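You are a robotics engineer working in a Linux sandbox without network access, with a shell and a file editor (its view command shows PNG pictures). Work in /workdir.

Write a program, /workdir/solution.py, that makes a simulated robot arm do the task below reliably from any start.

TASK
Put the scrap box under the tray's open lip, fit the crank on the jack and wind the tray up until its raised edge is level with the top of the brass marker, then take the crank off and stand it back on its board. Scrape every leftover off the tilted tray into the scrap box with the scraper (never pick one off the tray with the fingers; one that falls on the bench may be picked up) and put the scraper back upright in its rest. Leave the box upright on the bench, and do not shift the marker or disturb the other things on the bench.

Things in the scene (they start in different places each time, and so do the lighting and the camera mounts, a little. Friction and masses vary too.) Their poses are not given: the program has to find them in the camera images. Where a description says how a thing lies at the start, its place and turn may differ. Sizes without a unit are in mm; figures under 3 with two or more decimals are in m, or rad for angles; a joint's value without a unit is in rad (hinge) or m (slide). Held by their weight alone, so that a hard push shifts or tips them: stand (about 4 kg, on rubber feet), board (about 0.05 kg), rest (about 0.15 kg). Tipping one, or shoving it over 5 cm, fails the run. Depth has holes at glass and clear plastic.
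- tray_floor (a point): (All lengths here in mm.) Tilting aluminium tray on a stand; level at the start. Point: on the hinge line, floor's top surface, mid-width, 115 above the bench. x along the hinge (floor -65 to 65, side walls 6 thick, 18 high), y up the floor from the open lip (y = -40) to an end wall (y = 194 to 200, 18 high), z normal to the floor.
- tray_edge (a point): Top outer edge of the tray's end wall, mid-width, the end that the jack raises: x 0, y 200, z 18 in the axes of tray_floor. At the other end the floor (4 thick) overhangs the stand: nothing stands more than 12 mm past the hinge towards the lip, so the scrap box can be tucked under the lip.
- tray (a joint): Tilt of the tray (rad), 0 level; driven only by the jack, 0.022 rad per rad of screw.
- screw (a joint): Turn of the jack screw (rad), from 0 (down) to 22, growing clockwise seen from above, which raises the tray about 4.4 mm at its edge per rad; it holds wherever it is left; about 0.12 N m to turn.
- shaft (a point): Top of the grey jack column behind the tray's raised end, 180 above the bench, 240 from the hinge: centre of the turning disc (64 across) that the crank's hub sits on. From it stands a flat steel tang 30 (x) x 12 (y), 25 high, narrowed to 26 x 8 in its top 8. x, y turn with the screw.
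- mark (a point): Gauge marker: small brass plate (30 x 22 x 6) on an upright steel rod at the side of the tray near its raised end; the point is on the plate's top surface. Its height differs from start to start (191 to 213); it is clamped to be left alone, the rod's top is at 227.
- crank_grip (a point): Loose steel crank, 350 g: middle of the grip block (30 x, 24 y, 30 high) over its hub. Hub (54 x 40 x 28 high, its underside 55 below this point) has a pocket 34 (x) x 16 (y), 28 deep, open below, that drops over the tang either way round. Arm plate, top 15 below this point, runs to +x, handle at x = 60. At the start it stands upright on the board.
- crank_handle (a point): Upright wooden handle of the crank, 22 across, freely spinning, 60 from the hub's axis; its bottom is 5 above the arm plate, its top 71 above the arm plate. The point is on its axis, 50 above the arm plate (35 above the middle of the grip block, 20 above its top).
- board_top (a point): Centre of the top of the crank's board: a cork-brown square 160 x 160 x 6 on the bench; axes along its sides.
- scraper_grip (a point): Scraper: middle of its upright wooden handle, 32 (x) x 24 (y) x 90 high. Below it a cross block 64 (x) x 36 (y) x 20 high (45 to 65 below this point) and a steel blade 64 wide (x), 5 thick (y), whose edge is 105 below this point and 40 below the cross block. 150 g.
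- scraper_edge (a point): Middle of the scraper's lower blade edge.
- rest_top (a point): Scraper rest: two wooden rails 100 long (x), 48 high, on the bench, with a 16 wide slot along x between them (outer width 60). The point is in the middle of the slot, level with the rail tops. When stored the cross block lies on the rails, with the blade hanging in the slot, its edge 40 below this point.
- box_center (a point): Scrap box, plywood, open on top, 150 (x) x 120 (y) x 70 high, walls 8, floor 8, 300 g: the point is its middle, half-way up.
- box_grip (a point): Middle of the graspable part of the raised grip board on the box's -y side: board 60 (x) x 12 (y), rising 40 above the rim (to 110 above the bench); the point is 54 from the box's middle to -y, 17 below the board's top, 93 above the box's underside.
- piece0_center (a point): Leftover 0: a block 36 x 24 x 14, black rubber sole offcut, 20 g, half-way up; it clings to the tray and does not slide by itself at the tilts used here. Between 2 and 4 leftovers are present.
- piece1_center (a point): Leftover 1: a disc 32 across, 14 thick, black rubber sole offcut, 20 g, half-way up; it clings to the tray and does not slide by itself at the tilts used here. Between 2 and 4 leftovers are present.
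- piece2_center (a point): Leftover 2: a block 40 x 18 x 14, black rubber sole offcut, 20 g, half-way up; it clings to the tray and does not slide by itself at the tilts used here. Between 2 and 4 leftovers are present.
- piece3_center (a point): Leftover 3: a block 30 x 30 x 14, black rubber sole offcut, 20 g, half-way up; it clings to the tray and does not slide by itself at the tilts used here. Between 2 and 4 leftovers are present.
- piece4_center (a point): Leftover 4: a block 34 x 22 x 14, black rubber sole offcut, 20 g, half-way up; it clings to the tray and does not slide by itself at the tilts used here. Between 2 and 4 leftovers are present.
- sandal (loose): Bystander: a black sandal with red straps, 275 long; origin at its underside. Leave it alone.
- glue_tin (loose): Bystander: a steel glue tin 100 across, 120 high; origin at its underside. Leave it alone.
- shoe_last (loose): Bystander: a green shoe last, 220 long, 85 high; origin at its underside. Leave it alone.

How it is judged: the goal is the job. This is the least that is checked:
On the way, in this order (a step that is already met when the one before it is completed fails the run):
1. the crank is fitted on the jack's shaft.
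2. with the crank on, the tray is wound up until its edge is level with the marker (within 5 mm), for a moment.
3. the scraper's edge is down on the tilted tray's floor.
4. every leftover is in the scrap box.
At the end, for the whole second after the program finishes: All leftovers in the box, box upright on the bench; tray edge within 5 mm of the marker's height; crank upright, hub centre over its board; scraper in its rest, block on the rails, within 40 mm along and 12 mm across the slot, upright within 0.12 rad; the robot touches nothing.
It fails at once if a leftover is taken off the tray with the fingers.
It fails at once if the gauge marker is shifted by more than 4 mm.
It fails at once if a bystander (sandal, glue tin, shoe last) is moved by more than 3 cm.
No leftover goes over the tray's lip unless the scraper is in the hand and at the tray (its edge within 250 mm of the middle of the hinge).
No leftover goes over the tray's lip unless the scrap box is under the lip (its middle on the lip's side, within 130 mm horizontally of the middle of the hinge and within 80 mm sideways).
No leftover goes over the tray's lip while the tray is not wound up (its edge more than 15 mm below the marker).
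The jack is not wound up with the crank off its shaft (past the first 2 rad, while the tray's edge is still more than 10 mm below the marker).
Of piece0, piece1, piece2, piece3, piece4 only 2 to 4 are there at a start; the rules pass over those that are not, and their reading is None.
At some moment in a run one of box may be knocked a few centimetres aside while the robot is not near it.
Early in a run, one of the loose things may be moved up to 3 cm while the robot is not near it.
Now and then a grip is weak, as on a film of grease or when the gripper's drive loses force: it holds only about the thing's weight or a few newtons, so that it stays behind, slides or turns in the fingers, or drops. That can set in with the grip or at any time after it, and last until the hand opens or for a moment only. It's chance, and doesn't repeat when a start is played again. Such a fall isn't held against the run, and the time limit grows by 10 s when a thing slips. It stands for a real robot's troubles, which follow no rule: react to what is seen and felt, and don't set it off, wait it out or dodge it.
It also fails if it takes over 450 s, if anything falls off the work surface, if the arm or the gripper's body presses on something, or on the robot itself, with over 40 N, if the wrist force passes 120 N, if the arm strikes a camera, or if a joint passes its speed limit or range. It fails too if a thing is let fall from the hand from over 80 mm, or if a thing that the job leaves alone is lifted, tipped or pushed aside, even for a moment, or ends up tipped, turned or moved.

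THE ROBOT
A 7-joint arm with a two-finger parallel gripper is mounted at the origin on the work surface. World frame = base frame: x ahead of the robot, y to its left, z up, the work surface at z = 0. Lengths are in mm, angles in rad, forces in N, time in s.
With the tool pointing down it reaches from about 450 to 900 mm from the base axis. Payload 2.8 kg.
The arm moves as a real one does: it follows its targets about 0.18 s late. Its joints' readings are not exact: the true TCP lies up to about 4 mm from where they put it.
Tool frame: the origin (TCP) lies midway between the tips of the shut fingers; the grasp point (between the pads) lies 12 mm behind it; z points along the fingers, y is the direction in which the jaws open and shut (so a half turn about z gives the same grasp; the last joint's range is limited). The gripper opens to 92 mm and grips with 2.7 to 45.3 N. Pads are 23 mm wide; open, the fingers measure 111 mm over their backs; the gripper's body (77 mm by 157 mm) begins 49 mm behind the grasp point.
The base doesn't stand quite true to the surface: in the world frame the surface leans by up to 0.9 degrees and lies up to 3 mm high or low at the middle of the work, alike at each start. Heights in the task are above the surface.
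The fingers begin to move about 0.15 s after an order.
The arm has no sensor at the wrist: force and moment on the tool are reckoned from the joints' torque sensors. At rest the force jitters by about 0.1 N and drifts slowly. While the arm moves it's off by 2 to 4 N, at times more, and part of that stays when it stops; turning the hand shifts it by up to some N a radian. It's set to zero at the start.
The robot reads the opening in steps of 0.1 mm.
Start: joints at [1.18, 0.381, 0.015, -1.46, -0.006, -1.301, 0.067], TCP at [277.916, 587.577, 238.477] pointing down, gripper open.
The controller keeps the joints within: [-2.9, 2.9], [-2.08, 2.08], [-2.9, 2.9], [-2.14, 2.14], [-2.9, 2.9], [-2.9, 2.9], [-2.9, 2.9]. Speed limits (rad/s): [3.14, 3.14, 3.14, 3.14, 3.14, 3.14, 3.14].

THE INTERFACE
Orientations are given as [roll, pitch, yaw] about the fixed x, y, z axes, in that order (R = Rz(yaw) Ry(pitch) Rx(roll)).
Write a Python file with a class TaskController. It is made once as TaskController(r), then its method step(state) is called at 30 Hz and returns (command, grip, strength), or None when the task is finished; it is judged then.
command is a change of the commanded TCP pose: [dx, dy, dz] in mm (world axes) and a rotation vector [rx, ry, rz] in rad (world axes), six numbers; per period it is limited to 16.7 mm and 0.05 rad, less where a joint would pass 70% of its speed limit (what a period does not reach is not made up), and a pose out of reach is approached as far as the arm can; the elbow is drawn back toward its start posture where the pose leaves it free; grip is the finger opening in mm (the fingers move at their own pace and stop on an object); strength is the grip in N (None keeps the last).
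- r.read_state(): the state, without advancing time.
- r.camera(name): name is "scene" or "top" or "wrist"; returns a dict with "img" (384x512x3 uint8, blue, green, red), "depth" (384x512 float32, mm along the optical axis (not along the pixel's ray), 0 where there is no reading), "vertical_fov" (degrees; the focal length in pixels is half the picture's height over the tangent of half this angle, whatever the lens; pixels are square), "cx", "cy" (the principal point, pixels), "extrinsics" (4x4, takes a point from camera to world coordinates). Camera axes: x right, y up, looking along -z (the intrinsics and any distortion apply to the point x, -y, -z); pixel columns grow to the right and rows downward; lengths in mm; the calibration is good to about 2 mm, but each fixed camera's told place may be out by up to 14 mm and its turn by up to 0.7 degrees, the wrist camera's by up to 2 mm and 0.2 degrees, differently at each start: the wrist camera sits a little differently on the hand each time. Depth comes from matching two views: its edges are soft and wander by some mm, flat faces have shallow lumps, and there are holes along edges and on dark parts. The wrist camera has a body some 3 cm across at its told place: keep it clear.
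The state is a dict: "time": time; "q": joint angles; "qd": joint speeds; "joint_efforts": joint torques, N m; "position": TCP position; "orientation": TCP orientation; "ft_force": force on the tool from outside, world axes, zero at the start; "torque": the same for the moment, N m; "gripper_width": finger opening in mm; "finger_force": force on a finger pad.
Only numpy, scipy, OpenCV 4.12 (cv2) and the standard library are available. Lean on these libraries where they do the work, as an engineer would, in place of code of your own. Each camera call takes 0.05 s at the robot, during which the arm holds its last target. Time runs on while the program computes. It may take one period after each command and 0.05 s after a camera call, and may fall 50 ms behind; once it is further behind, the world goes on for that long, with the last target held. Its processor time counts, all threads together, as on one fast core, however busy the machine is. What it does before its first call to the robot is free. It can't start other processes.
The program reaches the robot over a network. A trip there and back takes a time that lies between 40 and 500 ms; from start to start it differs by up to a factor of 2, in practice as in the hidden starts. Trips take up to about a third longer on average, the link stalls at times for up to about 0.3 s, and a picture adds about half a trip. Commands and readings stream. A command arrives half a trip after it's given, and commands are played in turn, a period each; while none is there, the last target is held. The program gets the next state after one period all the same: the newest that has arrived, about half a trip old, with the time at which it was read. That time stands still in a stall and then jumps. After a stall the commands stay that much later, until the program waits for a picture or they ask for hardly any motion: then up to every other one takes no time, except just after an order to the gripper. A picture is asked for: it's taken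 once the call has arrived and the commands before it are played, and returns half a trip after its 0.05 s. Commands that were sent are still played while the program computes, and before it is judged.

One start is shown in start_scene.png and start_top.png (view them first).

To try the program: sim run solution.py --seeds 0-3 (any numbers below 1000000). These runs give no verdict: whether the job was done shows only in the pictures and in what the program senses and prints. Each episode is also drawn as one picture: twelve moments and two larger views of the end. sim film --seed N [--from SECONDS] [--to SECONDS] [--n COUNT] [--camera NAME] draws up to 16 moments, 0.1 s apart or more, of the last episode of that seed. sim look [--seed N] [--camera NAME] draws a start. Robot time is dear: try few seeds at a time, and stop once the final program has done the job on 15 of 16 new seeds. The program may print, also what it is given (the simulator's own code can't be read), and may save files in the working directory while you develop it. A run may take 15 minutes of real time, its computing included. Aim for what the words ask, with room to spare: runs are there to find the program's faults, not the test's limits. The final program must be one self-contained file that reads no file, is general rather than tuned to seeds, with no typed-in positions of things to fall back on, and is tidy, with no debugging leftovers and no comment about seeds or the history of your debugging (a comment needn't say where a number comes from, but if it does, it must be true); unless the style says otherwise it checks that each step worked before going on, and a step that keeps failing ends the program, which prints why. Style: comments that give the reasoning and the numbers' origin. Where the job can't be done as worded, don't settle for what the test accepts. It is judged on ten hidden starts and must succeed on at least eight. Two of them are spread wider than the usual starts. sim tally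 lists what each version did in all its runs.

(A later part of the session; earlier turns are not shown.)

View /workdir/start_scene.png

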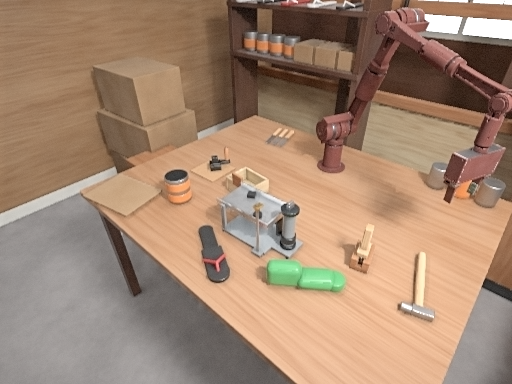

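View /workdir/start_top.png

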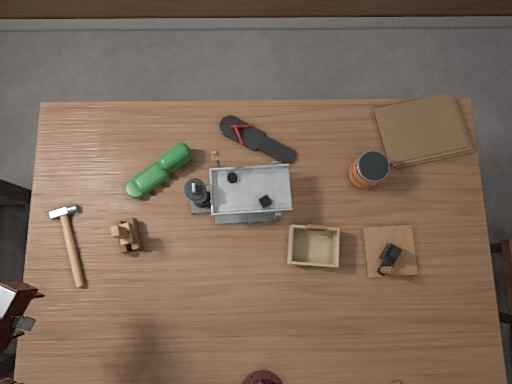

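```bash
cd /workdir; python3 - <<'E'
def rep(a,b):
    global s
    assert a in s,a
    s=s.replace(a,b)
s=open('dev/p3.py').read()
rep('''                T = self.fallen_in(shape, view)
            if T is not None:
''','''                T, quality = fit(shape, T, view, view.xyz[self.newcomers(view)], ANY_WAY)
                T = T if quality > 0.8 else self.fallen_in(shape, view)
            if T is not None:
''')
rep('''        yield from self.check_grip()
        yield from self.put_down(T)
''','''        # Held by its handle the crank may have swung round, and so not be recognised; it can be set down all the same.
        view = yield from self.look()
        if not self.measure_grip(view) and self.hand_empty():
            yield from self.check_grip(view)
        yield from self.put_down(T)
''')
a=s.index("    def finish"); b=s.index("    def strays_in")
s=s[:a]+'''    def finish(self):
        """Pick up leftovers that missed the box, and see that the box stands and the tray is bare and at its mark."""
        for _ in range(5):
            view = yield from self.go_and_look(self.stand @ pose(-30, -190, 230) @ DOWN)  # looks in under the lip
            box = self.locate(BOX, view, radius=90)
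            if box is None:
                box, view = yield from self.find_box()
            strays = self.strays_in(view, box)
            if not strays:
                break
            self.say("a leftover lies beside the box")
            yield from self.pick_stray(strays[0], box)
        else:
            raise Setback("a leftover stays outside the box")
        view = yield from self.go_and_look(self.stand @ pose(-50, 10, 230) @ DOWN)
        self.measure_tray(view)
        if leftovers_on(self.tray, view):
            yield from self.scrape()
            yield from self.stow_scraper()
            raise Setback("a leftover was still on the tray")
        self.say("the tray is bare, its edge %+.1f mm from the marker" % self.edge_error())
        if abs(self.edge_error()) > 5:
            raise Failure("the tray has left its mark")

'''+s[b:]
open('dev/p3.py','w').write(s)
E
cat > dev/build.sh <<'E'
cd /workdir; cat dev/p1.py dev/p2.py dev/p3.py | python3 -c "
import sys,re
s=sys.stdin.read().replace('def trace(*a):\n    pass\n\n\n','')
s=re.sub(r'(?m)^ +trace\(.*\n','',s)
open('solution.py','w').write(s)"
python3 -c "import solution"; rm -rf __pycache__
E
bash dev/build.sh; wc -l solution.py; awk 'length>120{print FILENAME": "FNR": "length}' solution.py; sed -n '/^# -* arm/,$p' solution.py | head -560
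```

```bash
cd /workdir; sed -n '/^# -* arm/,$p' solution.py | tail -n +561 | head -c 29000
```

```text
1686 solution.py
# --------------------------------------------------------------------- arm

PERIOD = 1 / 30
FAST, BRISK, SLOW, CREEP = 300.0, 110.0, 40.0, 8.0  # mm/s
TURN_RATE = 1.1  # rad/s; the interface allows 1.5
OPEN, FIRM = 92.0, 45.0
# Fitted to logged joint angles: shoulder height, upper arm plus forearm (about
# equal), wrist to TCP. At its stop the elbow leaves 466 from shoulder to wrist.
SHOULDER, ARM_LENGTH, HAND_LENGTH = np.array([0, 0, 210.5]), 971.5, 295.4
WRIST_RANGE = (480.0, 930.0)


def coordinates(tool):
    """Tool pose as (x, y, z, yaw, lean x, lean y), the lean in axes that turn with the yaw.

    The yaw is counted from the arm's own bearing, so that moving straight
    through these coordinates never winds the last joint past its stops.
    """
    R = (tool @ DOWN)[:3, :3]
    axis = np.cross([0, 0, 1], R[:, 2])
    lean = axis / (np.linalg.norm(axis) + 1e-12) * np.arccos(np.clip(R[2, 2], -1, 1))
    bearing = np.arctan2(tool[1, 3], tool[0, 3])
    yaw = bearing + wrap(yaw_of(Rotation.from_rotvec(-lean).as_matrix() @ R) - bearing)
    return np.r_[tool[:3, 3], yaw, (lean @ pose(yaw=yaw)[:3, :3])[:2]]


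def tool_pose(c):
    return pose(*c[:4]) @ nudged(DOWN, np.r_[0, 0, 0, c[4:], 0], np.zeros(3))


def out_of_reach(wrist):
    """By how much a wrist position lies outside the arm's range."""
    d = np.linalg.norm(wrist - SHOULDER, axis=-1)
    return np.maximum(np.maximum(WRIST_RANGE[0] - d, d - WRIST_RANGE[1]), 0)


def within_reach(tool, least=WRIST_RANGE[0]):
    """The tool pose, raised if it is too near the base for the elbow."""
    x, y, z = apply(tool, [0, 0, -HAND_LENGTH]) - SHOULDER
    if np.linalg.norm([x, y, z]) >= least:
        return tool
    return raised(tool, np.sqrt(least ** 2 - x * x - y * y) - z)


def strain(tool):
    """How hard a tool pose is on the arm: 1 or more is too near a joint's stop or a straight wrist."""
    wrist = apply(tool, [0, 0, -HAND_LENGTH])
    d = wrist - SHOULDER
    bearing = np.arctan2(d[1], d[0])
    slope = np.arctan2(d[2], np.hypot(d[0], d[1])) - np.arccos(min(np.linalg.norm(d) / ARM_LENGTH, 1))
    forearm, sideways = pose(yaw=bearing, pitch=-slope)[:3, :2].T
    hinge = np.cross(forearm, tool[:3, 2])
    bend = np.arccos(np.clip(forearm @ tool[:3, 2], -1, 1))
    twist = np.arccos(np.clip(hinge @ sideways / (np.linalg.norm(hinge) + 1e-9), -1, 1))
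    spin = max(abs(np.arctan2(hinge @ tool[:3, 0], -hinge @ tool[:3, 1])), abs(bearing - coordinates(tool)[3]))
    return max(spin / 2.65, twist / 1.2, 0.45 / max(bend, 0.01), np.sqrt(out_of_reach(wrist) / 10))


def either_way(tool):
    return min(tool, tool @ HALF_TURN, key=strain)


class Arm:
    """Motion, gripper and wrist camera. Methods that take time are generators of commands."""

    def __init__(self, robot):
        self.robot = robot
        self.state = None
        self.level = np.eye(4)  # robot frame to bench frame
        self.target = None  # the sum of all commands so far
        self.opening, self.strength = OPEN, FIRM
        self.forces = []
        self.mounts = []  # camera in the tool frame, as told with each picture
        self.camera_shift = np.zeros(3)  # measured error of that, tool frame

    def update(self, state):
        self.state = state
        self.forces = self.forces[-3:] + [np.array(state["ft_force"])]
        if self.target is None:
            self.target = self.measured()

    def measured(self):
        roll, pitch, yaw = self.state["orientation"]
        return self.level @ pose(*self.state["position"], yaw, roll, pitch)

    def force(self):
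        return np.mean(self.forces, axis=0)

    def width(self):
        return self.state["gripper_width"]

    def grip_is_weak(self):
        return self.state["finger_force"] < 0.7 * self.strength

    def send(self, tool):
        back = self.level[:3, :3].T
        shift = back @ (tool[:3, 3] - self.target[:3, 3])
        turn = back @ Rotation.from_matrix(tool[:3, :3] @ self.target[:3, :3].T).as_rotvec()
        self.target = tool
        yield np.r_[shift, turn]

    def wait(self, seconds):
        for _ in range(int(round(seconds / PERIOD))):
            yield np.zeros(6)

    def plan(self, legs):
        """Poses, one a period, through (pose, speed) legs; two moving averages round starts and corners."""
        path = [coordinates(self.target)]
        for tool, speed in legs:
            a, b = path[-1], coordinates(tool)
            seconds = max(np.linalg.norm((b - a)[:3]) / speed, np.linalg.norm((b - a)[3:]) / TURN_RATE)
            path.extend(np.linspace(a, b, int(seconds / PERIOD) + 2)[1:])
        path = np.pad(path, ((5, 5), (0, 0)), "edge")
        for _ in range(2):
            path = ndimage.uniform_filter1d(path, 5, axis=0, mode="nearest")
        return [within_reach(tool_pose(c), WRIST_RANGE[0] - 10) for c in path]

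    def move(self, *legs):
        for tool in self.plan(legs):
            yield from self.send(tool)

    def arrived(self):
        distance, angle = gap(self.measured(), self.target)
        return distance < 1.0 and angle < 0.01

    def settle(self):
        """Wait until the readings, which are late, show the arm at its target or at rest."""
        trail = []
        while not self.arrived() and len(trail) < 75:
            trail.append(self.measured())
            if len(trail) > 30 and gap(trail[-1], trail[-15])[0] < 0.1:
                break
            yield from self.wait(PERIOD)

    def resync(self):
        """In free space the arm ends exactly on its target, so its reading corrects our sum of commands."""
        trail = []
        while len(trail) < 45 or (gap(trail[-1], trail[-18])[0] > 0.1 and len(trail) < 150):
            yield from self.wait(PERIOD)
            trail.append(self.measured())
        self.target = trail[-1]

    def guarded(self, path, alarm):
        """Follow a path until it ends (True) or the alarm goes (False: the arm goes back to where it went)."""
        for n, tool in enumerate(path + [path[-1]] * 40):
            if alarm():
                yield from self.move((self.measured(), 2 * BRISK))
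                return False
            if n >= len(path) + 8 and self.arrived():
                break
            yield from self.send(tool)
        return True

    def push(self, legs, limit):
        """Move until something resists with `limit` newtons along the way; True if nothing did."""
        yield from self.settle()
        way = legs[-1][0][:3, 3] - self.target[:3, 3]
        way /= np.linalg.norm(way) + 1e-9
        rest = self.force()  # the reading has an offset that depends on the way the arm came
        return (yield from self.guarded(self.plan(legs), lambda: (rest - self.force()) @ way > limit))

    def release(self, opening):
        self.opening = opening
        for _ in range(90):
            if abs(self.width() - opening) < 2:
                return
            yield from self.wait(PERIOD)

    def close(self, strength=FIRM):
        """Close the fingers until they stop; returns their opening."""
        self.opening, self.strength = 0.0, strength
        widths = [self.width()]
        while len(widths) < 100:
            yield from self.wait(PERIOD)
            widths.append(self.width())
            stopped = len(widths) > 8 and widths[0] - widths[-1] > 1 and np.ptp(widths[-8:]) < 0.25
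            if stopped and (not self.grip_is_weak() or np.ptp(widths[-25:]) < 0.25):
                break
        return widths[-1]

    def look(self):
        yield from self.wait(0.3)  # the picture is taken when the commands end; the arm trails them by 0.18 s
        shot = self.robot.camera("wrist")
        self.update(self.robot.read_state())
        camera = self.level @ np.asarray(shot["extrinsics"])
        self.mounts.append(inv(self.measured()) @ camera)
        tool = camera @ inv(np.median(self.mounts, axis=0))
        return View(shot, pose(*tool[:3, :3] @ self.camera_shift) @ camera, tool, self.width())


# ------------------------------------------------------------ carrying low

# The hand without its fingers, in the tool frame: body (wrist depth shows its front
# at x = 21, so its 77 mm reach back to -56), camera, and the link to the wrist.
HAND = Shape("hand", [Block(77, 157, -220, -61, x=-17.5), Block(36, 36, -220, -125, x=68, y=20),
                      Cylinder(80, -340, -190)], step=18)
WRIST_JOINT = Cylinder(200, -55, 100)  # room kept round the wrist's centre; its housing sticks out level, to one side


def room_around(heights, z):
    """Distance from each cell to the nearest thing that reaches up to z."""
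    return np.minimum(cv2.distanceTransform((heights < z).astype(np.uint8), cv2.DIST_L2, 3), 100) * CELL


def underside(points, cell):
    """The lowest of the points in each cell of a grid."""
    points = points[np.argsort(points[:, 2])]
    return points[np.unique(np.floor(points[:, :2] / cell), axis=0, return_index=True)[1]]


def low_route(start, goal, groups, under):
    """Three via poses for carrying a thing from start to goal, clear of everything and as low as can be.

    A grip can fail at any moment, and a thing that drops a few mm mostly stays
    on its feet. `groups` pairs tool-frame points with the height map they must
    clear; `under` is the map of what a dropped thing would land on.
    """
    a, b = coordinates(start)[:4], coordinates(goal)[:4]
    lean = inv(pose(*a)) @ start  # kept all the way
    bodies = [underside(apply(lean, points), 22) for points, _ in groups]
    wrist = apply(lean, [[0, 0, -HAND_LENGTH]])
    layer = 10.0
    fields = [np.array([room_around(heights, max(z, 12)) for z in np.arange(0, 320, layer)]) for _, heights in groups]
    clutter = np.maximum(1 - room_around(under, 20) / 60, 0)
    share = np.linspace(0, 1, 10)[:, None]

    def costs(vias):
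        knots = np.concatenate([np.tile(a, (len(vias), 1, 1)), vias, np.tile(b, (len(vias), 1, 1))], 1)
        c = (knots[:, :-1, None] * (1 - share) + knots[:, 1:, None] * share).reshape(len(vias), -1, 4)
        cos, sin = np.cos(c[..., 3:]), np.sin(c[..., 3:])

        def placed(p):
            x, y, z = p.T
            return c[..., None, :3] + np.stack([cos * x - sin * y, sin * x + cos * y, z + 0 * cos], -1)

        room = np.full(c.shape[:2], np.inf)
        for body, field in zip(bodies, fields):
            p = placed(body)
            k = np.clip(((p[..., 2] - 6) / layer).astype(int), 0, len(field) - 1)  # 6 to spare underneath
            room = np.minimum(room, field[(k, *cells(p[..., :2]))].min(-1))
        travel = np.linalg.norm(np.diff(c, axis=1, prepend=c[:, :1]) * [1, 1, 1, 100], axis=-1)
        # 28 mm of room covers the map's error and the rounding of corners; under 10 is as good as a hit.
        danger = (np.maximum(28 - room, 0) / 6) ** 2 + 30 * np.maximum(10 - room, 0)
        danger += 10 * out_of_reach(placed(wrist))[..., 0] + 12 * clutter[cells(c[..., :2])]
        return (travel * (1 + danger + (c[..., 2] - floor) / 25)).sum(1)

    # Random search that narrows round the best so far, once from a level way and once from over the top.
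    rng = np.random.default_rng(0)
    floor, top = min(a[2], b[2]), max(a[2], b[2], 330.0)
    level = np.linspace(a, b, 5)[1:4]
    level[:, 2] = floor
    over = np.linspace(a, b, 3)
    over[:, 2] = top
    found = []
    for best in (level[None], over[None]):
        for spread in (70, 60, 50, 40, 30, 25, 20, 15, 10):
            vias = best[rng.integers(len(best), size=150)]
            vias += rng.normal(size=vias.shape) * (rng.random(vias.shape) < 0.5) * spread * np.array([1, 1, 0.6, 0.008])
            vias[..., 2] = np.clip(vias[..., 2], floor, top)
            vias[..., 3] = np.clip(vias[..., 3], min(a[3], b[3]), max(a[3], b[3]))
            vias = np.concatenate([best, vias])
            best = vias[np.argsort(costs(vias))[:4]]
        found.append(best[0])
    return [pose(*via) @ lean for via in found[costs(np.array(found)).argmin()]]


# ---------------------------------------------------------------- scraping

def dark_blobs(view, candidates, threshold):
    """Point sets of the patches of black rubber among the candidate pixels."""
    mask = (candidates & (view.smooth.max(2) < threshold)).astype(np.uint8)
    mask = cv2.morphologyEx(cv2.morphologyEx(mask, cv2.MORPH_CLOSE, np.ones((3, 3))), cv2.MORPH_OPEN, np.ones((3, 3)))
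    count, labels = cv2.connectedComponents(mask)
    blobs = []
    for label in range(1, count):
        patch = (labels == label) & candidates
        # The smallest face of a leftover is 18 x 14; slivers are shadows along an edge.
        if patch.sum() > 10 and min(cv2.minAreaRect(view.xyz[patch][:, :2].astype(np.float32))[1]) > 8:
            blobs.append(view.xyz[patch])
    return blobs


def leftovers_on(tray, view):
    """The leftovers on the tray, as points in its frame; ones that touch count as one."""
    x, y, z = np.moveaxis(apply(inv(tray), view.xyz), -1, 0)
    over = view.good & (np.abs(x) < 63) & (y > -60) & (y < 191)  # just inside the walls, whose shady sides are dark too
    floor = np.median(view.smooth.max(2)[over & (np.abs(z) < 3)])
    return [apply(inv(tray), p) for p in dark_blobs(view, over & (z > 7) & (z < 45), 0.6 * floor)]


def choose_stroke(blobs, jammed):
    """Where across the tray, and how far up it, to set the blade down.

    The blade (64 wide) needs free floor to land on, should meet a leftover
    squarely, and should not clip others with its corner, which could wedge them
    against the wall. Lanes stop 4 mm short of the walls, landings 5 short of the end.
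    """
    best = (-np.inf, None)
    blobs = [p[::len(p) // 150 + 1] for p in blobs]
    for lane in np.linspace(-29, 29, 21):
        across = [np.abs(p[:, 0] - lane) for p in blobs]
        for y in np.arange(186.0, -15, -3):
            room = min(np.abs(p[d < 36, 1] - y).min(initial=99) for p, d in zip(blobs, across)) - 2.5
            if room < 2:
                continue
            pushed, score = [], 0.1 * min(room, 12) - 0.002 * y - 2 * (room < 4)
            for p, d in zip(blobs, across):
                ahead = p[:, 1] < y
                covered = np.mean(ahead & (d < 30))
                if covered > 0.2:
                    pushed.append(3 * covered - 0.01 * abs(p[:, 0].mean() - lane))
                if covered < 0.75 and (ahead & (d < 36)).any():
                    score -= 0.6
            score -= sum(abs(lane - other) < 9 for other in jammed)
            if pushed and score + max(pushed) > best[0]:
                best = (score + max(pushed), (lane, y))
    if best[1] is None:
        raise Setback("no room to set the blade down behind a leftover")
    return best[1]


# ------------------------------------------------------------------- grips

# A grip is (tool pose in the thing's frame, size between the pads, handicap).
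# The pads are 40 long and the hand's body starts 61 behind their tips.
# Box: 28 mm of pad on the grip board; off its middle only if the hand needs the room.
BOX_GRIPS = [(pose(x, -54, z, yaw) @ DOWN, 12, handicap) for yaw in (0, np.pi)
             for x, z, handicap in ((0, 82, 0), (0, 91, 0.6), (15, 88, 1.2), (-15, 88, 1.2))]
# Knocked too near the base for an upright hand, it is taken by the board's ends, where the hand can lean.
BOX_GRIPS += [(pose(0, -54, 94, side * np.pi / 2) @ DOWN @ pose(pitch=side * slant) @ pose(z=12), 60, 2.5 - side / 2)
              for side in (1, -1) for slant in np.radians([15, 25, 35, 45])]
# Crank: tips 6 above the hub with the handle on the camera's side, or the other
# way round and higher, so that the back of the hand clears the handle.
CRANK_GRIPS = [(pose(0, 0, 46) @ DOWN, 24, 0), (pose(0, 0, 54, np.pi) @ DOWN, 24, 1)]
HANDLE_GRIP = np.array([60.0, 0, 80])  # tips 10 above the grip block, which circles under them
SCRAPER_GRIPS = [(pose(0, 0, 98, yaw) @ DOWN, 24, 0) for yaw in (0, np.pi)]  # handle's top 9 short of the body
FINGER_ROOM = 24.0  # the fingers come on this much wider than the grip


def grips_around(centre, jaws, size, handicap=0.0):
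    """Grips on one spot from all sides, with the jaws along axis `jaws` (0, 1, 2) of the thing."""
    frame = pose(*centre) @ (pose(yaw=np.pi / 2), np.eye(4), pose(roll=np.pi / 2))[jaws] @ DOWN
    return [(frame @ flip @ pose(pitch=slant) @ pose(z=depth), size, handicap + (12 - depth) / 15)
            for flip in (np.eye(4), HALF_TURN) for depth in (12, 6) for slant in np.radians(np.arange(-165, 181, 15))]


# For a thing that has fallen. The last ones are for tight places, such as in the box or beside the stand.
RESCUE_GRIPS = {
    CRANK: grips_around((0, 0, 58), 0, 30) + grips_around((0, 0, 58), 1, 24)
    + [grip for jaws in (0, 1) for grip in grips_around((60, 0, 98), jaws, 22, 3)],
    SCRAPER: [grip for z, handicap in ((112, 0), (88, 0.3), (132, 0.6)) for jaws, size in ((0, 32), (1, 24))
              for grip in grips_around((0, 0, z), jaws, size, handicap)]
    + [grip for x in (-33, 33) for y in (-14, 14) for grip in grips_around((x, y, 50), 2, 20, 2)]}


def fingers(opening):
    return [Block(23, 10, -61, 0, y=side * (opening / 2 + 5)) for side in (1, -1)]


def hand_room(tool, opening, points):
    """Distance from the hand, with its fingers this far open, to the nearest of some points."""
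    local = apply(inv(tool), points)
    return min(WRIST_JOINT.distance(points - apply(tool, [0, 0, -HAND_LENGTH])).min(initial=99),
               *[part.distance(local).min(initial=99) for part in HAND.parts + fingers(opening)])


def solid_points(heights, centre):
    """The height map around a place as points, filled in down to the bench."""
    near = (np.linalg.norm(CELL_XY - centre[:2], axis=-1) < 450) & (heights > 10)
    xy, top = CELL_XY[near], heights[near]
    columns = [np.c_[xy, top - drop][top > drop] for drop in np.arange(0, 200, 35)]
    bench = CELL_XY[np.linalg.norm(CELL_XY - centre[:2], axis=-1) < 110]
    return np.vstack(columns + [np.c_[bench, np.zeros(len(bench))]])


def choose_grip(shape, T, grips, goals, heights):
    """The (grip, size, goal) that suits the arm best and keeps the hand clear at both ends, or None."""
    def effort(tool):
        lean = lean_of(tool @ DOWN)
        load = strain(tool) if lean < 1.1 else 1
        return load ** 2 + 2 * lean ** 2 if load < 1 else np.inf

    options = []
    for n, (grip, _, handicap) in enumerate(grips):
        cost = handicap + effort(T @ grip)
        if np.isfinite(cost):
            options += [(cost + effort(goal @ grip), n, goal) for goal in goals]
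    here = np.vstack([solid_points(heights, T[:3, 3]), apply(T, shape.skin)])
    there = solid_points(heights, goals[0][:3, 3])
    rooms, best = {}, (np.inf, None)
    for cost, n, goal in sorted(options, key=lambda option: option[0]):
        if cost >= best[0]:
            break
        grip, size, _ = grips[n]
        if n not in rooms:
            rooms[n] = hand_room(T @ grip, size + FINGER_ROOM, here)
        room = min(rooms[n], hand_room(goal @ grip, size + FINGER_ROOM, there)) if rooms[n] > 1.5 else 0
        cost += max(6 - room, 0) / 3
        if room > 1.5 and cost < best[0]:
            best = (cost, (grip, size, goal))
    return best[1]


# --------------------------------------------------------------------- job

# In the level tray's frame: the box's near wall stands 18 from the hinge, 6 clear
# of the stand, so its inside reaches 10 or more under the lip at any tilt.
BOX_PLACE = pose(0, -78, -HINGE_HEIGHT)
TILT_PER_TURN = 0.022
CARRY = 17.0  # clears the crank's board (6), yet lets the box's rim (70) pass under the lowered lip (95)
SLOT_HEIGHT = 8.0  # the stored blade's edge hangs 40 below the 48 high rails


class Job:
    def __init__(self, robot):
        self.robot, self.arm = robot, Arm(robot)
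        self.map = None  # heights on the bench, kept up from the wrist pictures
        self.background = None  # the map without the thing last picked up
        self.where = {}  # last known poses of the things that can move
        self.other_places = {}  # the top camera's runners-up, until the wrist camera has seen the thing
        self.stand = self.tray = self.jack = None  # the stand's frame is that of the level tray
        self.mark = None  # height of the marker's top
        self.held = None  # the shape in the hand ...
        self.grip = self.meant_grip = None  # ... and its pose in the tool frame, as seen and as planned
        self.blocked = []  # tool poses that the fingers could not get to
        self.crank_moved = False

    def say(self, text):
        print("%5.1f s  %s" % (self.arm.state["time"], text))

    def run(self):
        yield from self.retry("survey the bench", self.survey, 2)
        yield from self.retry("put the box under the lip", self.place_box)
        yield from self.retry("fit the crank", self.fit_crank)
        yield from self.retry("wind the tray up", self.wind)
        yield from self.retry("put the crank back", self.stow_crank)
        yield from self.retry("scrape the tray", self.scrape)
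        yield from self.retry("put the scraper back", self.stow_scraper)
        yield from self.retry("check tray, box and bench", self.finish)

    def retry(self, what, step, tries=8):
        for _ in range(tries):
            try:
                yield from step()
                self.say("done: " + what)
                return
            except Setback as setback:
                self.say("setback while trying to %s: %s" % (what, setback))
        raise Failure("could not %s in %d tries" % (what, tries))

    # ---- looking

    def look(self):
        view = yield from self.arm.look()
        if self.held is None:
            self.update_map(view)
        return view

    def update_map(self, view):
        """Take in a picture. A cell is only lowered if the camera looks right through its old top."""
        heights = height_map(view.points())
        tall = self.map > 15
        at, inside, depth = view.pixels_of(np.c_[CELL_XY[tall], self.map[tall] - 3])
        gone = ~tall & np.isfinite(heights)
        gone[tall] = inside & view.good[at] & (view.depth[at] > depth + 4)
        self.map = np.fmax(np.where(gone, 0, self.map), heights)

    def map_without(self, shape, T):
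        footprint = np.zeros(MAP_SIZE, np.uint8)
        footprint[cells(apply(T, shape.skin)[:, :2])] = 1
        # Soft depth edges smear a thing by up to 20; next to the stand, which has to stay in, clear only 10.
        distance = room_around(footprint, 1)
        heights = np.where(distance < np.where(self.on_stand(CELL_XY, 20), 10, 20), 0, self.map)
        if shape is CRANK:  # on the jack, it has swept a circle
            heights[(np.linalg.norm(CELL_XY - self.jack[:2, 3], axis=-1) < 85) & (heights > 205)] = 0
        heights = stamped(stamped(heights, TRAY, self.tray), JACK, self.jack)
        for other in (REST, BOX):
            if other in self.where and other is not shape:
                heights = stamped(heights, other, self.where[other])
        return heights

    def newcomers(self, view):
        """Pixels that show something that was not there when the last thing was picked up."""
        return view.good & (view.xyz[..., 2] > ndimage.grey_dilation(self.background, 3)[cells(view.xyz[..., :2])] + 9)

    def on_stand(self, points, margin):
        """Which points lie over the tray or the jack."""
        x, y = np.moveaxis((points[..., :2] - self.stand[:2, 3]) @ self.stand[:2, :2], -1, 0)
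        return ((np.abs(x) < 71 + margin) & (np.abs(y - 80) < 120 + margin)) | (np.hypot(x, y - JACK_Y) < 32 + margin)

    def bench_points(self, view):
        """The view's points without the tray and the jack."""
        p = view.points()
        return p[~(self.on_stand(p, 8) & (p[:, 2] > 85))]

    def locate(self, shape, view, z=0.0, radius=70.0):
        """Pose of a thing standing on the bench near where it was last seen, or None."""
        points = self.bench_points(view)
        guess, _ = match(shape, z, height_map(points), self.where[shape][:3, 3], radius)
        T, quality = fit(shape, guess, view, points[points[:, 2] > 14])
        if quality < 0.7 or abs(T[2, 3] - z) > 12:
            return None
        self.where[shape] = T
        return T

    def find_standing(self, shape, viewpoint, z=0.0, radius=70.0):
        """Look for a thing where it was; if it has moved far, look again from right above. Returns pose and view."""
        for _ in range(4):
            near = upright(self.where[shape], z)
            view = yield from self.go_and_look(viewpoint(near))
            T = self.locate(shape, view, z, radius)
            others = self.other_places[shape]
            if T is None and others:
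                others.append(near)  # it may just have been hard to see, so this place gets another turn
                self.where[shape] = others.pop(0)
                continue
            others.clear()
            if T is None or (gap(T, near)[0] < 30 and min(gap(T, near)[1], gap(T @ HALF_TURN, near)[1]) < 0.5):
                break
        return T, view

    def measure_tray(self, view):
        """Pose of the tray at its present tilt, which the floor's commonest angle about the hinge tells roughly."""
        points = view.points()
        x, y, z = apply(inv(self.stand), points).T
        over = (np.abs(x) < 55) & (y > 50) & (y < 160) & (z > -10) & (z < 100)
        counts, bins = np.histogram(np.arctan2(z[over], y[over]), np.arange(-0.05, 0.55, 0.01))
        T, quality = fit(TRAY, self.stand @ pose(roll=bins[counts.argmax()] + 0.005), view, points, ANY_WAY)
        if quality < 0.6 or gap(T, self.stand)[0] > 30:
            raise Setback("the tray is not seen where it stood")
        self.tray, self.stand = T, upright(T)

    def measure_jack(self, view, guess):
        points = view.points()
        local = apply(inv(guess), points)
        points = points[(np.hypot(local[:, 0], local[:, 1]) < 45) & (local[:, 2] > -15)]
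        T, quality = max((fit(JACK, guess @ pose(yaw=turn), view, points) for turn in np.arange(6) * np.pi / 6),
                         key=lambda pair: pair[1])
        if quality < 0.7:
            raise Setback("the jack's tang is not seen")
        return T

    def measure_marker(self, view):
        """If the picture shows it: the height of the level brass pixels beside the tray's raised end."""
        x, y, _ = np.moveaxis(apply(inv(self.stand), view.xyz), -1, 0)
        z = view.xyz[..., 2].astype(np.float32)
        blue, _, red = np.moveaxis(view.smooth, -1, 0)
        level = cv2.morphologyEx(z, cv2.MORPH_GRADIENT, np.ones((3, 3), np.uint8)) < 2.5
        beside = (np.abs(np.abs(x) - 110) < 38) & (np.abs(y - 190) < 70)
        heights = z[view.good & level & beside & (z > 180) & (z < 222) & (red > 1.2 * blue)]
        if len(heights) > (30 if self.mark is None else 100):
            self.mark = np.median(heights)

    def tray_viewpoint(self):
        """From here the camera (68 ahead of the TCP) sees tray and box, even past a held scraper."""
        return self.stand @ pose(-80, 45, 255) @ DOWN

    def edge_error(self):
        return apply(self.tray, [0, 200, 18])[2] - self.mark
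```

```text
    # ---- moving

    def go(self, goal):
        """Up, over and down to a pose, with hand and load 40 above whatever lies within 30 of their way."""
        a, b = coordinates(self.arm.target), coordinates(goal)
        # A hand that leans far is held upright on the way, so that it does not sweep round as it turns.
        level = np.array([1, 1, 1, 1, 0, 0])
        knots = [a] + [c * level for c in (a, b) if np.hypot(*c[4:]) > 0.45] + [b]
        points = [HAND.skin, [[x, y, 0] for x in (-12, 12) for y in (-56, 0, 56)]]
        if self.held is not None:
            points.append(apply(self.grip, self.held.skin[::5]))
        points, tops = np.vstack(points), ndimage.grey_dilation(self.map, 15)
        z = 0.0
        for c in np.vstack([np.linspace(p, q, 25) for p, q in zip(knots, knots[1:])]):
            p = apply(tool_pose(c), points)
            z = max(z, (tops[cells(p[:, :2])] - p[:, 2]).max() + c[2] + 40)
        over = [tool_pose(np.r_[c[:2], max(c[2], z), c[3:]]) for c in knots]
        yield from self.arm.move(*[(tool, FAST) for tool in over + [goal]])

    def go_and_look(self, goal):
        goal = within_reach(goal)
        yield from self.go(goal)
        view = yield from self.look()
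        if gap(view.tool, goal)[0] > 5 or gap(view.tool, goal)[1] > 0.03:  # a command was cut short on the way
            yield from self.arm.resync()
            yield from self.arm.move((goal, BRISK))
            view = yield from self.look()
        return view

    def carry(self, T, height):
        """Take the held thing by a low route until it hangs `height` above the pose T."""
        points = apply(self.grip, self.held.skin)
        goal = T @ inv(self.meant_grip)
        goal = raised(goal, T[2, 3] + height - apply(goal, points)[:, 2].min())
        heights = self.map.copy()
        if self.held is BOX:  # its walls may pass under the lip
            x, y, _ = np.moveaxis(apply(inv(self.stand), np.dstack([CELL_XY, heights])), -1, 0)
            heights[(np.abs(x) < 85) & (y > -52) & (y < -12)] = 0
        vias = low_route(self.arm.target, goal, [(HAND.skin, self.map), (points, heights)], heights)
        yield from self.arm.guarded(self.arm.plan([(via, 0.7 * FAST) for via in vias + [goal]]), self.hand_empty)
        yield from self.check_grip()

    # ---- gripping

    def hand_empty(self):
        return self.arm.width() < 6  # the thinnest thing gripped is the box's board, 12

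    def tool_for(self, T):
        """Tool pose that brings the held thing to T."""
        return T @ inv(self.grip)

    def easiest(self, goals):
        return min(goals, key=lambda T: strain(self.tool_for(T)))

    def grip_has_slipped(self):
        distance, angle = gap(inv(self.grip), inv(self.meant_grip))
        return distance > 6 or angle > 0.08 or self.arm.grip_is_weak()

    def plan_grip(self, shape, T, grips, goals):
        choice = choose_grip(shape, T, grips, goals, self.map_without(shape, T))
        if choice is None:
            raise Setback("there is no way to get hold of the %s" % shape.name)
        return choice

    def grasp(self, tool, size, strength=FIRM):
        """Come on along the fingers and close them."""
        arm = self.arm
        before = tool @ pose(z=-55)
        arm.opening = min(size + FINGER_ROOM, OPEN)
        if gap(arm.target, before)[1] > 0.4:  # a wide turn is made where there is room for it
            yield from self.go(before)
        else:
            yield from arm.move((before, FAST))
        yield from arm.settle()
        if gap(arm.measured(), before)[0] > 3:  # a command was cut short on the way
            yield from arm.resync()
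            yield from arm.move((before, BRISK))
        if not (yield from arm.push([(tool, 60.0)], 12)):
            self.blocked.append(tool)
            yield from arm.move((before, BRISK))
            raise Setback("the fingers came down on something")
        for _ in range(3):
            width = yield from arm.close(strength)
            if abs(width - size) > 5:
                break
            if not arm.grip_is_weak():
                return
            self.say("the grip feels weak; gripping again")
            yield from arm.release(min(size + FINGER_ROOM, OPEN))
        yield from self.let_go()
        raise Setback("no firm hold: the fingers closed to %.1f mm on a %.0f mm grip" % (width, size))

    def let_go(self):
        self.held = None
        yield from self.arm.release(min(self.arm.width() + FINGER_ROOM, OPEN))
        yield from self.arm.move((self.arm.target @ pose(z=-70), 1.5 * BRISK))
        self.arm.opening = OPEN

    def pick(self, shape, T, grip, size, lift, put_back=True):
        """Grip a thing, lift it, and see that it came along. One that slips is put back unless told otherwise."""
        self.background = self.map_without(shape, T)
        yield from self.grasp(T @ grip, size)
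        self.held, self.grip, self.meant_grip = shape, inv(grip), inv(grip)
        self.where[shape] = T
        yield from self.arm.move((raised(T @ grip, lift), 1.5 * SLOW))
        view = yield from self.look()
        if self.measure_grip(view):
            came_along = apply(view.tool @ self.grip, shape.middle)[2] > apply(T, shape.middle)[2] + lift - 15
            if not self.grip_has_slipped() or (came_along and not put_back):
                self.map = self.background.copy()
                return
            yield from self.put_down(T)
        else:
            if not self.hand_empty():
                yield from self.arm.push([(T @ grip, 2 * CREEP)], 6)
            yield from self.let_go()
        raise Setback("the %s slipped as it was lifted" % shape.name)

    def measure_grip(self, view):
        """Measure how the held thing sits in the hand; False if it is not seen there."""
        if self.hand_empty():
            return False
        points = view.points()
        points = points[points[:, 2] > 12]
        slips = [pose(z=slide - 12) @ pose(pitch=turn) @ pose(z=12)
                 for turn in (0, -0.3, 0.3, -0.6, 0.6, -0.9, 0.9) for slide in (0, 14, -12, 28)]
        best = (None, 0.0)
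        for slip in slips:
            tried = fit(self.held, view.tool @ slip @ self.grip, view, points, between_pads(view.tool))
            best = max(best, tried, key=lambda pair: pair[1])
            if best[1] > 0.85:
                break
        if best[1] < 0.6:
            return False
        self.grip = inv(view.tool) @ best[0]
        return True

    def check_grip(self, view=None):
        """Make sure of the held thing. If the fingers hold it in a way that cannot be seen, lay it down first."""
        if view is None:
            view = yield from self.look()
        if self.measure_grip(view):
            return
        shape = self.held
        if not self.hand_empty():
            spot = pose(*next(self.free_spots(self.map, view.tool)), 0, coordinates(view.tool)[3]) @ DOWN
            yield from self.go(raised(spot, 170))
            yield from self.arm.push([(raised(spot, 15), 2 * CREEP)], 5)
        self.where[shape] = upright(self.arm.target @ self.grip, 0)
        yield from self.let_go()
        raise Setback("the %s was lost from the grip" % shape.name)

    def put_down(self, T):
        """Lower the held thing to T, the last of the way by feel, and let go."""
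        tool = self.tool_for(T)
        height = (self.arm.target @ self.grip)[2, 3] - T[2, 3]
        if gap(self.arm.target, raised(tool, height))[0] > 2:  # line up before coming down
            yield from self.arm.move((raised(tool, height), SLOW))
        if not (yield from self.arm.push([(raised(tool, 5), 0.7 * SLOW), (raised(tool, -2), CREEP)], 6)):
            if self.arm.target[2, 3] - tool[2, 3] > 4:  # early: feel again, in case it was the reading's wander
                yield from self.arm.push([(raised(tool, -2), CREEP)], 6)
        self.where[self.held] = T
        yield from self.let_go()

    # ---- things that have fallen

    def find_fallen(self, shape):
        """Search round the place where a thing was lost, then measure it from close by."""
        lost_at = self.where[shape][:3, 3]
        for dx, dy in ((0, 0), (-120, 0), (-60, 260), (-60, -260), (120, 0)):
            xy = lost_at[:2] + [dx - 30, dy]
            xy *= np.clip(np.linalg.norm(xy), 400, 740) / np.linalg.norm(xy)
            view = yield from self.go_and_look(pose(*xy, 370) @ DOWN)
            T = self.fallen_in(shape, view)
            if T is not None:
                x, y, z = apply(T, shape.middle)
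                view = yield from self.go_and_look(pose(x, y, z + 130, np.arctan2(y, x)) @ DOWN @ pose(x=-45))
                T, quality = fit(shape, T, view, view.xyz[self.newcomers(view)], ANY_WAY)
                T = T if quality > 0.8 else self.fallen_in(shape, view)
            if T is not None:
                self.where[shape] = T
                return T, view
        raise Failure("the %s is nowhere to be seen" % shape.name)

    def fallen_in(self, shape, view):
        """Pose of the thing among what is new in a picture, or None."""
        points = view.xyz[self.newcomers(view)]
        occupied = np.zeros(MAP_SIZE, np.uint8)
        occupied[cells(points[:, :2])] = 1
        occupied = cv2.morphologyEx(occupied, cv2.MORPH_CLOSE, np.ones((2, 2), np.uint8))
        solid = cv2.morphologyEx(occupied, cv2.MORPH_OPEN, np.ones((3, 3), np.uint8))  # drops slivers along edges
        labels = cv2.connectedComponents(cv2.dilate(solid, np.ones((7, 7), np.uint8)))[1]
        areas = np.bincount(labels[solid > 0], minlength=1) * CELL ** 2
        best = (None, 0.6)
        for label in np.argsort(-areas)[:3]:
            cluster = points[labels[cells(points[:, :2])] == label]
            if areas[label] > 500 and best[1] < 0.8:
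                tried = fit_fallen(shape, cluster, view)
                best = max(best, tried, key=lambda pair: pair[1])
        return best[0]

    @staticmethod
    def free_spots(heights, near):
        """Bare patches of bench, the best first, at a distance from the base where the hand can also lean."""
        score = np.minimum(room_around(heights, 12), 130) - 0.05 * np.linalg.norm(CELL_XY - near[:2, 3], axis=-1)
        score[np.abs(np.linalg.norm(CELL_XY, axis=-1) - 520) > 70] = -np.inf
        score[CELL_XY[..., 0] < 250] = -np.inf  # keeps it in front of the robot, away from the bench's ends
        for _ in range(4):
            spot = CELL_XY.reshape(-1, 2)[score.argmax()]
            yield spot
            score[np.linalg.norm(CELL_XY - spot, axis=-1) < 130] = -np.inf
            if score.max() < 50:
                return

    def was_blocked(self, tool):
        return any(np.linalg.norm((tool - other)[:3, 3]) < 15 and tool[:3, 2] @ other[:3, 2] > 0.94
                   for other in self.blocked)

    def pick_fallen(self, shape, goals):
        """Pick up a fallen thing so that it can be stood on one of the goals; returns that goal.

        The hand leans one way to take it and the other way to stand it up. If the
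        arm cannot do that where it lies, it is first laid down in a better place.
        """
        self.say("looking for the fallen %s" % shape.name)
        for _ in range(3):
            T, view = yield from self.find_fallen(shape)
            points = view.points()  # it may lie against or on something, which must stay in the map
            heights = np.fmax(self.map_without(shape, T), height_map(points[shape.distance(apply(inv(T), points)) > 8]))
            grips = [grip for grip in RESCUE_GRIPS[shape] if not self.was_blocked(T @ grip[0])]
            choice = choose_grip(shape, T, grips, goals, heights)
            if choice is not None:
                yield from self.pick(shape, T, *choice[:2], 45, put_back=False)
                return choice[2]
            lying = pose(*-apply(T, shape.middle)[:2], -apply(T, shape.skin)[:, 2].min()) @ T
            for spot in self.free_spots(heights, T):
                places = [pose(*spot, 0, k * np.pi / 4) @ lying for k in range(8)]
                places = [place for place in places if choose_grip(shape, place, grips, goals, heights)]
                choice = places and choose_grip(shape, T, grips, places, heights)
                if choice:
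                    break
            else:
                raise Setback("there is no way to get hold of the %s where it lies" % shape.name)
            yield from self.pick(shape, T, *choice[:2], 45, put_back=False)
            yield from self.bring_down(choice[2])
        raise Setback("the %s does not come to lie so that it can be stood up" % shape.name)

    def bring_down(self, T):
        """Take the held thing over the top of everything to T, and put it down."""
        yield from self.go(self.tool_for(raised(T, 35)))
        # Held by its handle the crank may have swung round, and so not be recognised; it can be set down all the same.
        view = yield from self.look()
        if not self.measure_grip(view) and self.hand_empty():
            yield from self.check_grip(view)
        yield from self.put_down(T)

    # ---- survey

    def survey(self):
        arm = self.arm
        shot = self.robot.camera("top")
        view = View(shot, np.asarray(shot["extrinsics"]))
        slope = view.bench_plane(40)  # this camera's told pose is off, so level its picture by the bench
        points = view.points()
        points[:, 2] -= points[:, :2] @ slope[:2] + slope[2]
        points = points[points[:, 2] < 228]  # anything higher than the marker's rod is the arm
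        heights = height_map(points)
        self.map = np.nan_to_num(heights)
        rough = self.stand = match(STAND, HINGE_HEIGHT, heights, blur=6)[0]
        heights[self.on_stand(CELL_XY, 20)] = 0
        seen = likely_places(heights)

        # First wrist picture: the lean of the bench, and the tray.
        yield from self.go(self.tray_viewpoint())
        yield from arm.resync()
        overview = yield from arm.look()
        a, b, c = overview.bench_plane()
        level = inv(pose(z=c, roll=np.arctan(b), pitch=-np.arctan(a)))
        arm.level, arm.target = level @ arm.level, level @ arm.target
        overview.place(level @ overview.camera)
        self.stand = match(STAND, HINGE_HEIGHT, height_map(overview.points()), rough[:3, 3], 70)[0]
        self.measure_tray(overview)

        # The tray shows how far off the top camera is; correct what that camera gave.
        shift = (apply(self.stand, TRAY.middle) - apply(rough, TRAY.middle)) * [1, 1, 0]
        self.other_places = {shape: [pose(*shift) @ T for T in places] for shape, places in seen.items()}
        self.where = {shape: places.pop(0) for shape, places in self.other_places.items()}
        self.map = np.nan_to_num(height_map(points[points[:, 2] > 15] + shift))  # lower points are its noise
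        self.update_map(overview)

        # The tang, from two sides. An error in the camera's told place turns with
        # the hand, so half the difference is that error and the mean is free of it.
        jack = self.stand @ pose(0, JACK_Y, DISC_HEIGHT - HINGE_HEIGHT)
        found = []
        for turn in (-np.pi / 2, np.pi / 2):
            view = yield from self.go_and_look(jack @ pose(z=100, yaw=turn) @ DOWN)
            found.append(self.measure_jack(view, jack))
            self.measure_marker(view)
        first, second = found
        error = view.tool[:3, :3].T @ (first - second)[:3, 3] / 2 * [1, 1, 0]
        arm.camera_shift = arm.camera_shift + error
        self.jack = pose(*(first + second)[:3, 3] / 2, yaw_of(first) + wrap(2 * (yaw_of(second) - yaw_of(first))) / 4)
        overview.place(pose(*overview.tool[:3, :3] @ error) @ overview.camera)
        self.measure_tray(overview)
        self.background = self.map_without(CRANK, self.where[CRANK])
        self.say("%d leftovers on the tray" % len(leftovers_on(self.tray, overview)))

    # ---- box

    def box_is_placed(self, box):
        """Square under the lip: its inside (134) spans the tray's floor (130) and reaches under the lip."""
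        D = inv(self.stand @ BOX_PLACE) @ box
        return abs(D[0, 3]) < 6 and abs(D[1, 3]) < 8 and abs(yaw_of(D)) < 0.1

    def find_box(self):
        for height, radius in ((230, 110), (370, 320)):  # from higher up if it is not where it was
            box, view = yield from self.find_standing(
                BOX, lambda near: either_way(near @ pose(0, -25, height) @ DOWN) @ pose(x=-30), radius=radius)
            if box is not None:
                return box, view
        raise Setback("the box is not seen standing on the bench")

    def place_box(self):
        if gap(self.where[BOX], self.stand @ BOX_PLACE)[0] > 100:  # a long way to go: see what stands along it
            self.measure_tray((yield from self.go_and_look(self.stand @ pose(-90, -80, 250) @ DOWN)))
        box, _ = yield from self.find_box()
        if self.box_is_placed(box):
            return
        goal = self.stand @ BOX_PLACE
        grip, size, _ = self.plan_grip(BOX, box, BOX_GRIPS, [goal])
        yield from self.pick(BOX, box, grip, size, CARRY)
        # The last 30 mm go straight in; fewer if something stands close behind the box's place.
        behind = apply(goal, [[x, -60, 0] for x in range(-75, 76, 15)])
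        run_in = np.clip(room_around(self.map, 12)[cells(behind[:, :2])].min() - 20, 8, 30)
        yield from self.carry(goal @ pose(y=-run_in), CARRY)
        yield from self.arm.move(*[(self.tool_for(goal @ pose(0, y, 12)), SLOW) for y in (-run_in, 0)])
        yield from self.put_down(goal)
        box, _ = yield from self.find_box()
        if not self.box_is_placed(box):
            raise Setback("the box is not square under the lip")

    # ---- crank

    def seats(self):
        return [self.jack, self.jack @ HALF_TURN]

    def board_places(self):
        return [self.where[BOARD] @ pose(yaw=k * np.pi / 4) for k in range(8)]

    def find_crank(self):
        """Pose of the crank if it stands upright near where it was last seen, else None."""
        def viewpoint(near):
            tool = near @ pose(z=170) @ DOWN
            return (tool if strain(tool) < 1 else tool @ HALF_TURN) @ pose(x=-15)

        crank, view = yield from self.find_standing(CRANK, viewpoint, 6)
        if crank is not None and not self.crank_moved:
            points = self.bench_points(view)
            slope = view.bench_plane(6)
            points[:, 2] -= points[:, :2] @ slope[:2] + slope[2]
            board, cost = match(BOARD, 0, height_map(points[points[:, 2] < 10]), crank[:3, 3], 70)
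            # If the board does not stand out, the spot where the crank stands is on it too.
            self.where[BOARD] = pose(*(board if cost < 0.4 else crank)[:2, 3], crank[2, 3], yaw_of(crank))
        return crank

    def crank_on_jack(self):
        """Pose of the crank if it sits on the jack, else None; and the picture."""
        view = yield from self.go_and_look(self.stand @ pose(-20, JACK_Y - 20, 245) @ DOWN)
        points = view.points()
        points = points[(np.linalg.norm((points - self.jack[:3, 3])[:, :2], axis=1) < 90)
                        & (points[:, 2] > self.jack[2, 3] + 15)]
        guess = max((self.jack @ pose(yaw=turn) for turn in np.arange(0, 2 * np.pi, 0.1)),
                    key=lambda T: (np.abs(CRANK.distance(apply(inv(T), points[::5]))) < 4).sum())
        crank, quality = fit(CRANK, guess, view, points, ANY_WAY)
        return (crank if quality > 0.6 else None), view

    def is_seated(self, crank):
        return crank is not None and gap(crank, self.jack)[0] < 7 and lean_of(crank) < 0.1

    def crank_to_board(self):
        """Stand the held crank on its board."""
        goal = min(self.board_places(), key=lambda T: strain(self.tool_for(T)) + 0.1 * gap(T, self.where[BOARD])[1])
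        yield from self.carry(goal, CARRY)
        yield from self.put_down(goal)

    def stand_crank_up(self):
        if BOARD not in self.where:
            raise Setback("the crank is not seen on its board")
        yield from self.bring_down((yield from self.pick_fallen(CRANK, self.board_places())))

    def fit_crank(self):
        if self.crank_moved:  # after a setback it may be on the jack, or askew on it, and the tang may have turned
            crank, view = yield from self.crank_on_jack()
            if self.is_seated(crank):
                self.where[CRANK] = crank
                return
            if crank is not None:
                yield from self.stow_crank()
                raise Setback("the crank sat askew on the jack")
            self.jack = self.measure_jack(view, self.jack)
        crank = yield from self.find_crank()
        if crank is None or not choose_grip(CRANK, crank, CRANK_GRIPS, self.seats(), self.map_without(CRANK, crank)):
            yield from self.stand_crank_up()
            crank = yield from self.find_crank()
        if crank is None:
            raise Setback("the crank does not stand")
        grip, size, seat = self.plan_grip(CRANK, crank, CRANK_GRIPS, self.seats())
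        self.crank_moved = True
        yield from self.pick(CRANK, crank, grip, size, CARRY)
        yield from self.carry(seat, 45)
        if not (yield from self.insert_crank(seat)):
            yield from self.crank_to_board()
            raise Setback("the crank slipped, or its hub did not go over the tang")
        self.where[CRANK] = seat
        yield from self.let_go()
        crank, _ = yield from self.crank_on_jack()
        if not self.is_seated(crank):
            raise Setback("the crank is not seated on the jack")

    def insert_crank(self, seat):
        """Lower the hub over the tang (25 high); False, with the crank above it again, if it will not go."""
        arm = self.arm
        # The tang's narrow top lets in an error of 4 mm. Should the hub land on it all the
        # same, try once more with the grip measured afresh, and then round about.
        for dx, dy in ((0, 0), (0, 0), (0, 3), (0, -3), (3, 0), (-3, 0)):
            if gap(self.grip, self.meant_grip)[1] > 0.2:
                break
            tool = self.tool_for(seat @ pose(dx, dy))
            yield from arm.move((raised(tool, 31), SLOW))
            yield from arm.push([(raised(tool, 14), CREEP), (raised(tool, 4), 2 * CREEP), (raised(tool, -1), CREEP)], 7)
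            yield from arm.settle()
            height = arm.measured()[2, 3] - tool[2, 3]
            if height < 5:
                return True
            yield from arm.move((raised(arm.target, 42 - height), SLOW))
            yield from self.check_grip()
        return False

    def wind(self):
        for _ in range(5):
            crank, view = yield from self.crank_on_jack()
            if not self.is_seated(crank):
                self.say("the crank has come off its seat")
                yield from self.fit_crank()
                continue
            self.measure_tray(view)
            self.measure_marker(view)
            if self.mark is None:
                raise Setback("the marker is not seen")
            error = self.edge_error()
            self.say("the tray's edge is %+.1f mm from the marker (%.1f)" % (error, self.mark))
            if abs(error) < 1.5:
                return
            # The edge goes round the hinge on a circle.
            radius, height = np.hypot(200, 18), apply(self.tray, [0, 200, 18])[2] - self.tray[2, 3]
            turn = (np.arcsin((height - error) / radius) - np.arcsin(height / radius)) / TILT_PER_TURN
            yield from self.turn_crank(crank, turn + 0.12 * np.sign(turn))  # plus the pocket's play on the tang
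        raise Setback("the tray's edge does not come level with the marker")

    def turn_crank(self, crank, turn):
        """Take the handle round clockwise by `turn`. It spins freely, so the hand keeps its yaw."""
        arm = self.arm
        handle, axis, yaw = apply(crank, HANDLE_GRIP), self.jack[:3, 3], yaw_of(self.stand)
        yield from self.grasp(pose(*handle, yaw) @ DOWN, 22, 25.0)
        dx, dy = (handle - axis)[:2]
        # At 1.1 rad/s the arm's lag leaves the circle true to within the pocket's 2 mm of play.
        angles = np.pad(np.linspace(0, turn, int(abs(turn) / 1.1 / PERIOD) + 2), 12, "edge")
        angles = np.arctan2(dy, dx) - ndimage.uniform_filter1d(angles, 21, mode="nearest")
        radii = np.interp(np.arange(len(angles)), [0, 20], [np.hypot(dx, dy), HANDLE_GRIP[0]])
        path = [pose(axis[0] + r * np.cos(a), axis[1] + r * np.sin(a), handle[2], yaw) @ DOWN
                for r, a in zip(radii, angles)]
        rest = arm.force()
        if not (yield from arm.guarded(path, lambda: arm.width() < 19 or np.linalg.norm(arm.force() - rest) > 22)):
            self.say("stopped winding: the handle slipped out or the crank sticks")
        yield from self.let_go()

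    def stow_crank(self):
        crank, _ = yield from self.crank_on_jack()
        if crank is not None:
            grip, size, _ = self.plan_grip(CRANK, crank, CRANK_GRIPS, self.board_places())
            yield from self.pick(CRANK, crank, grip, size, 45, put_back=False)
            yield from self.crank_to_board()
        for _ in range(2):
            crank = yield from self.find_crank()
            if crank is not None and gap(crank, self.where[BOARD])[0] < 40:
                return
            yield from self.stand_crank_up()
        raise Setback("the crank does not stay on its board")

    # ---- scraper

    def slots(self):
        return [raised(self.where[REST], SLOT_HEIGHT) @ side for side in (np.eye(4), HALF_TURN)]

    def find_scraper(self):
        """Pose of the scraper if it stands in its rest, else None; also measures the rest."""
        both, view = yield from self.find_standing(
            STORED, lambda near: either_way(raised(near, 225) @ DOWN) @ pose(x=-10))
        points = view.points()
        rest, quality = fit(REST, self.where[STORED], view, points[(points[:, 2] > 12) & (points[:, 2] < 54)])
        if both is not None or quality > 0.6:  # the scraper hides much of its rest, which lowers the quality
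            self.where[REST] = rest
        if REST not in self.where:
            raise Setback("the scraper's rest is not seen")
        scraper, quality = max((fit(SCRAPER, self.slots()[0] @ pose(x=x), view, points[points[:, 2] > 54], ANY_WAY)
                                for x in (0, -15, 15)), key=lambda pair: pair[1])
        return scraper if quality > 0.6 and lean_of(scraper) < 0.3 else None

    def take_scraper(self, scraper):
        grip, size, _ = self.plan_grip(SCRAPER, scraper, SCRAPER_GRIPS, self.slots())
        yield from self.pick(SCRAPER, scraper, grip, size, 60)

    def scraper_to_rest(self):
        slot = self.easiest(self.slots())
        yield from self.go(self.tool_for(raised(slot, 65)))
        yield from self.check_grip()
        yield from self.arm.move((self.tool_for(raised(slot, 47)), SLOW))
        if not (yield from self.arm.push([(self.tool_for(raised(slot, 32)), 2 * CREEP)], 6)):
            yield from self.arm.move((raised(self.arm.target, 25), SLOW))
            raise Setback("the blade missed the slot")
        yield from self.put_down(slot)

    def stow_scraper(self):
        """Get the scraper into its rest from wherever it is; returns its pose there."""
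        for _ in range(3):
            if self.held is SCRAPER:
                yield from self.scraper_to_rest()
            scraper = yield from self.find_scraper()
            if scraper is None:
                self.where.setdefault(SCRAPER, self.where[REST])
                yield from self.pick_fallen(SCRAPER, self.slots())
                continue
            x, y, z = apply(inv(self.where[REST]), scraper[:3, 3])
            if abs(x) < 25 and abs(y) < 9 and abs(z - SLOT_HEIGHT) < 4 and lean_of(scraper) < 0.08:
                return scraper
            yield from self.take_scraper(scraper)
        raise Setback("the scraper does not sit well in its rest")

    def scrape(self):
        if SCRAPER in self.where:  # after a setback: it may be in the hand, or lie about
            yield from self.stow_scraper()
        yield from self.place_box()
        yield from self.take_scraper((yield from self.stow_scraper()))
        jammed = []
        for _ in range(12):
            view = yield from self.go_and_look(self.tray_viewpoint())
            yield from self.check_grip(view)
            self.measure_tray(view)
            blobs = leftovers_on(self.tray, view)
            if not blobs:
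                return
            if self.grip_has_slipped():
                raise Setback("the scraper has slipped in the fingers")
            box = self.locate(BOX, view)
            if box is None or not self.box_is_placed(box):
                raise Setback("the box has been moved")
            lane, y = choose_stroke(blobs, jammed)
            if not (yield from self.stroke(lane, y)):
                jammed.append(lane)
        raise Setback("leftovers stay on the tray")

    def stroke(self, lane, y)
```

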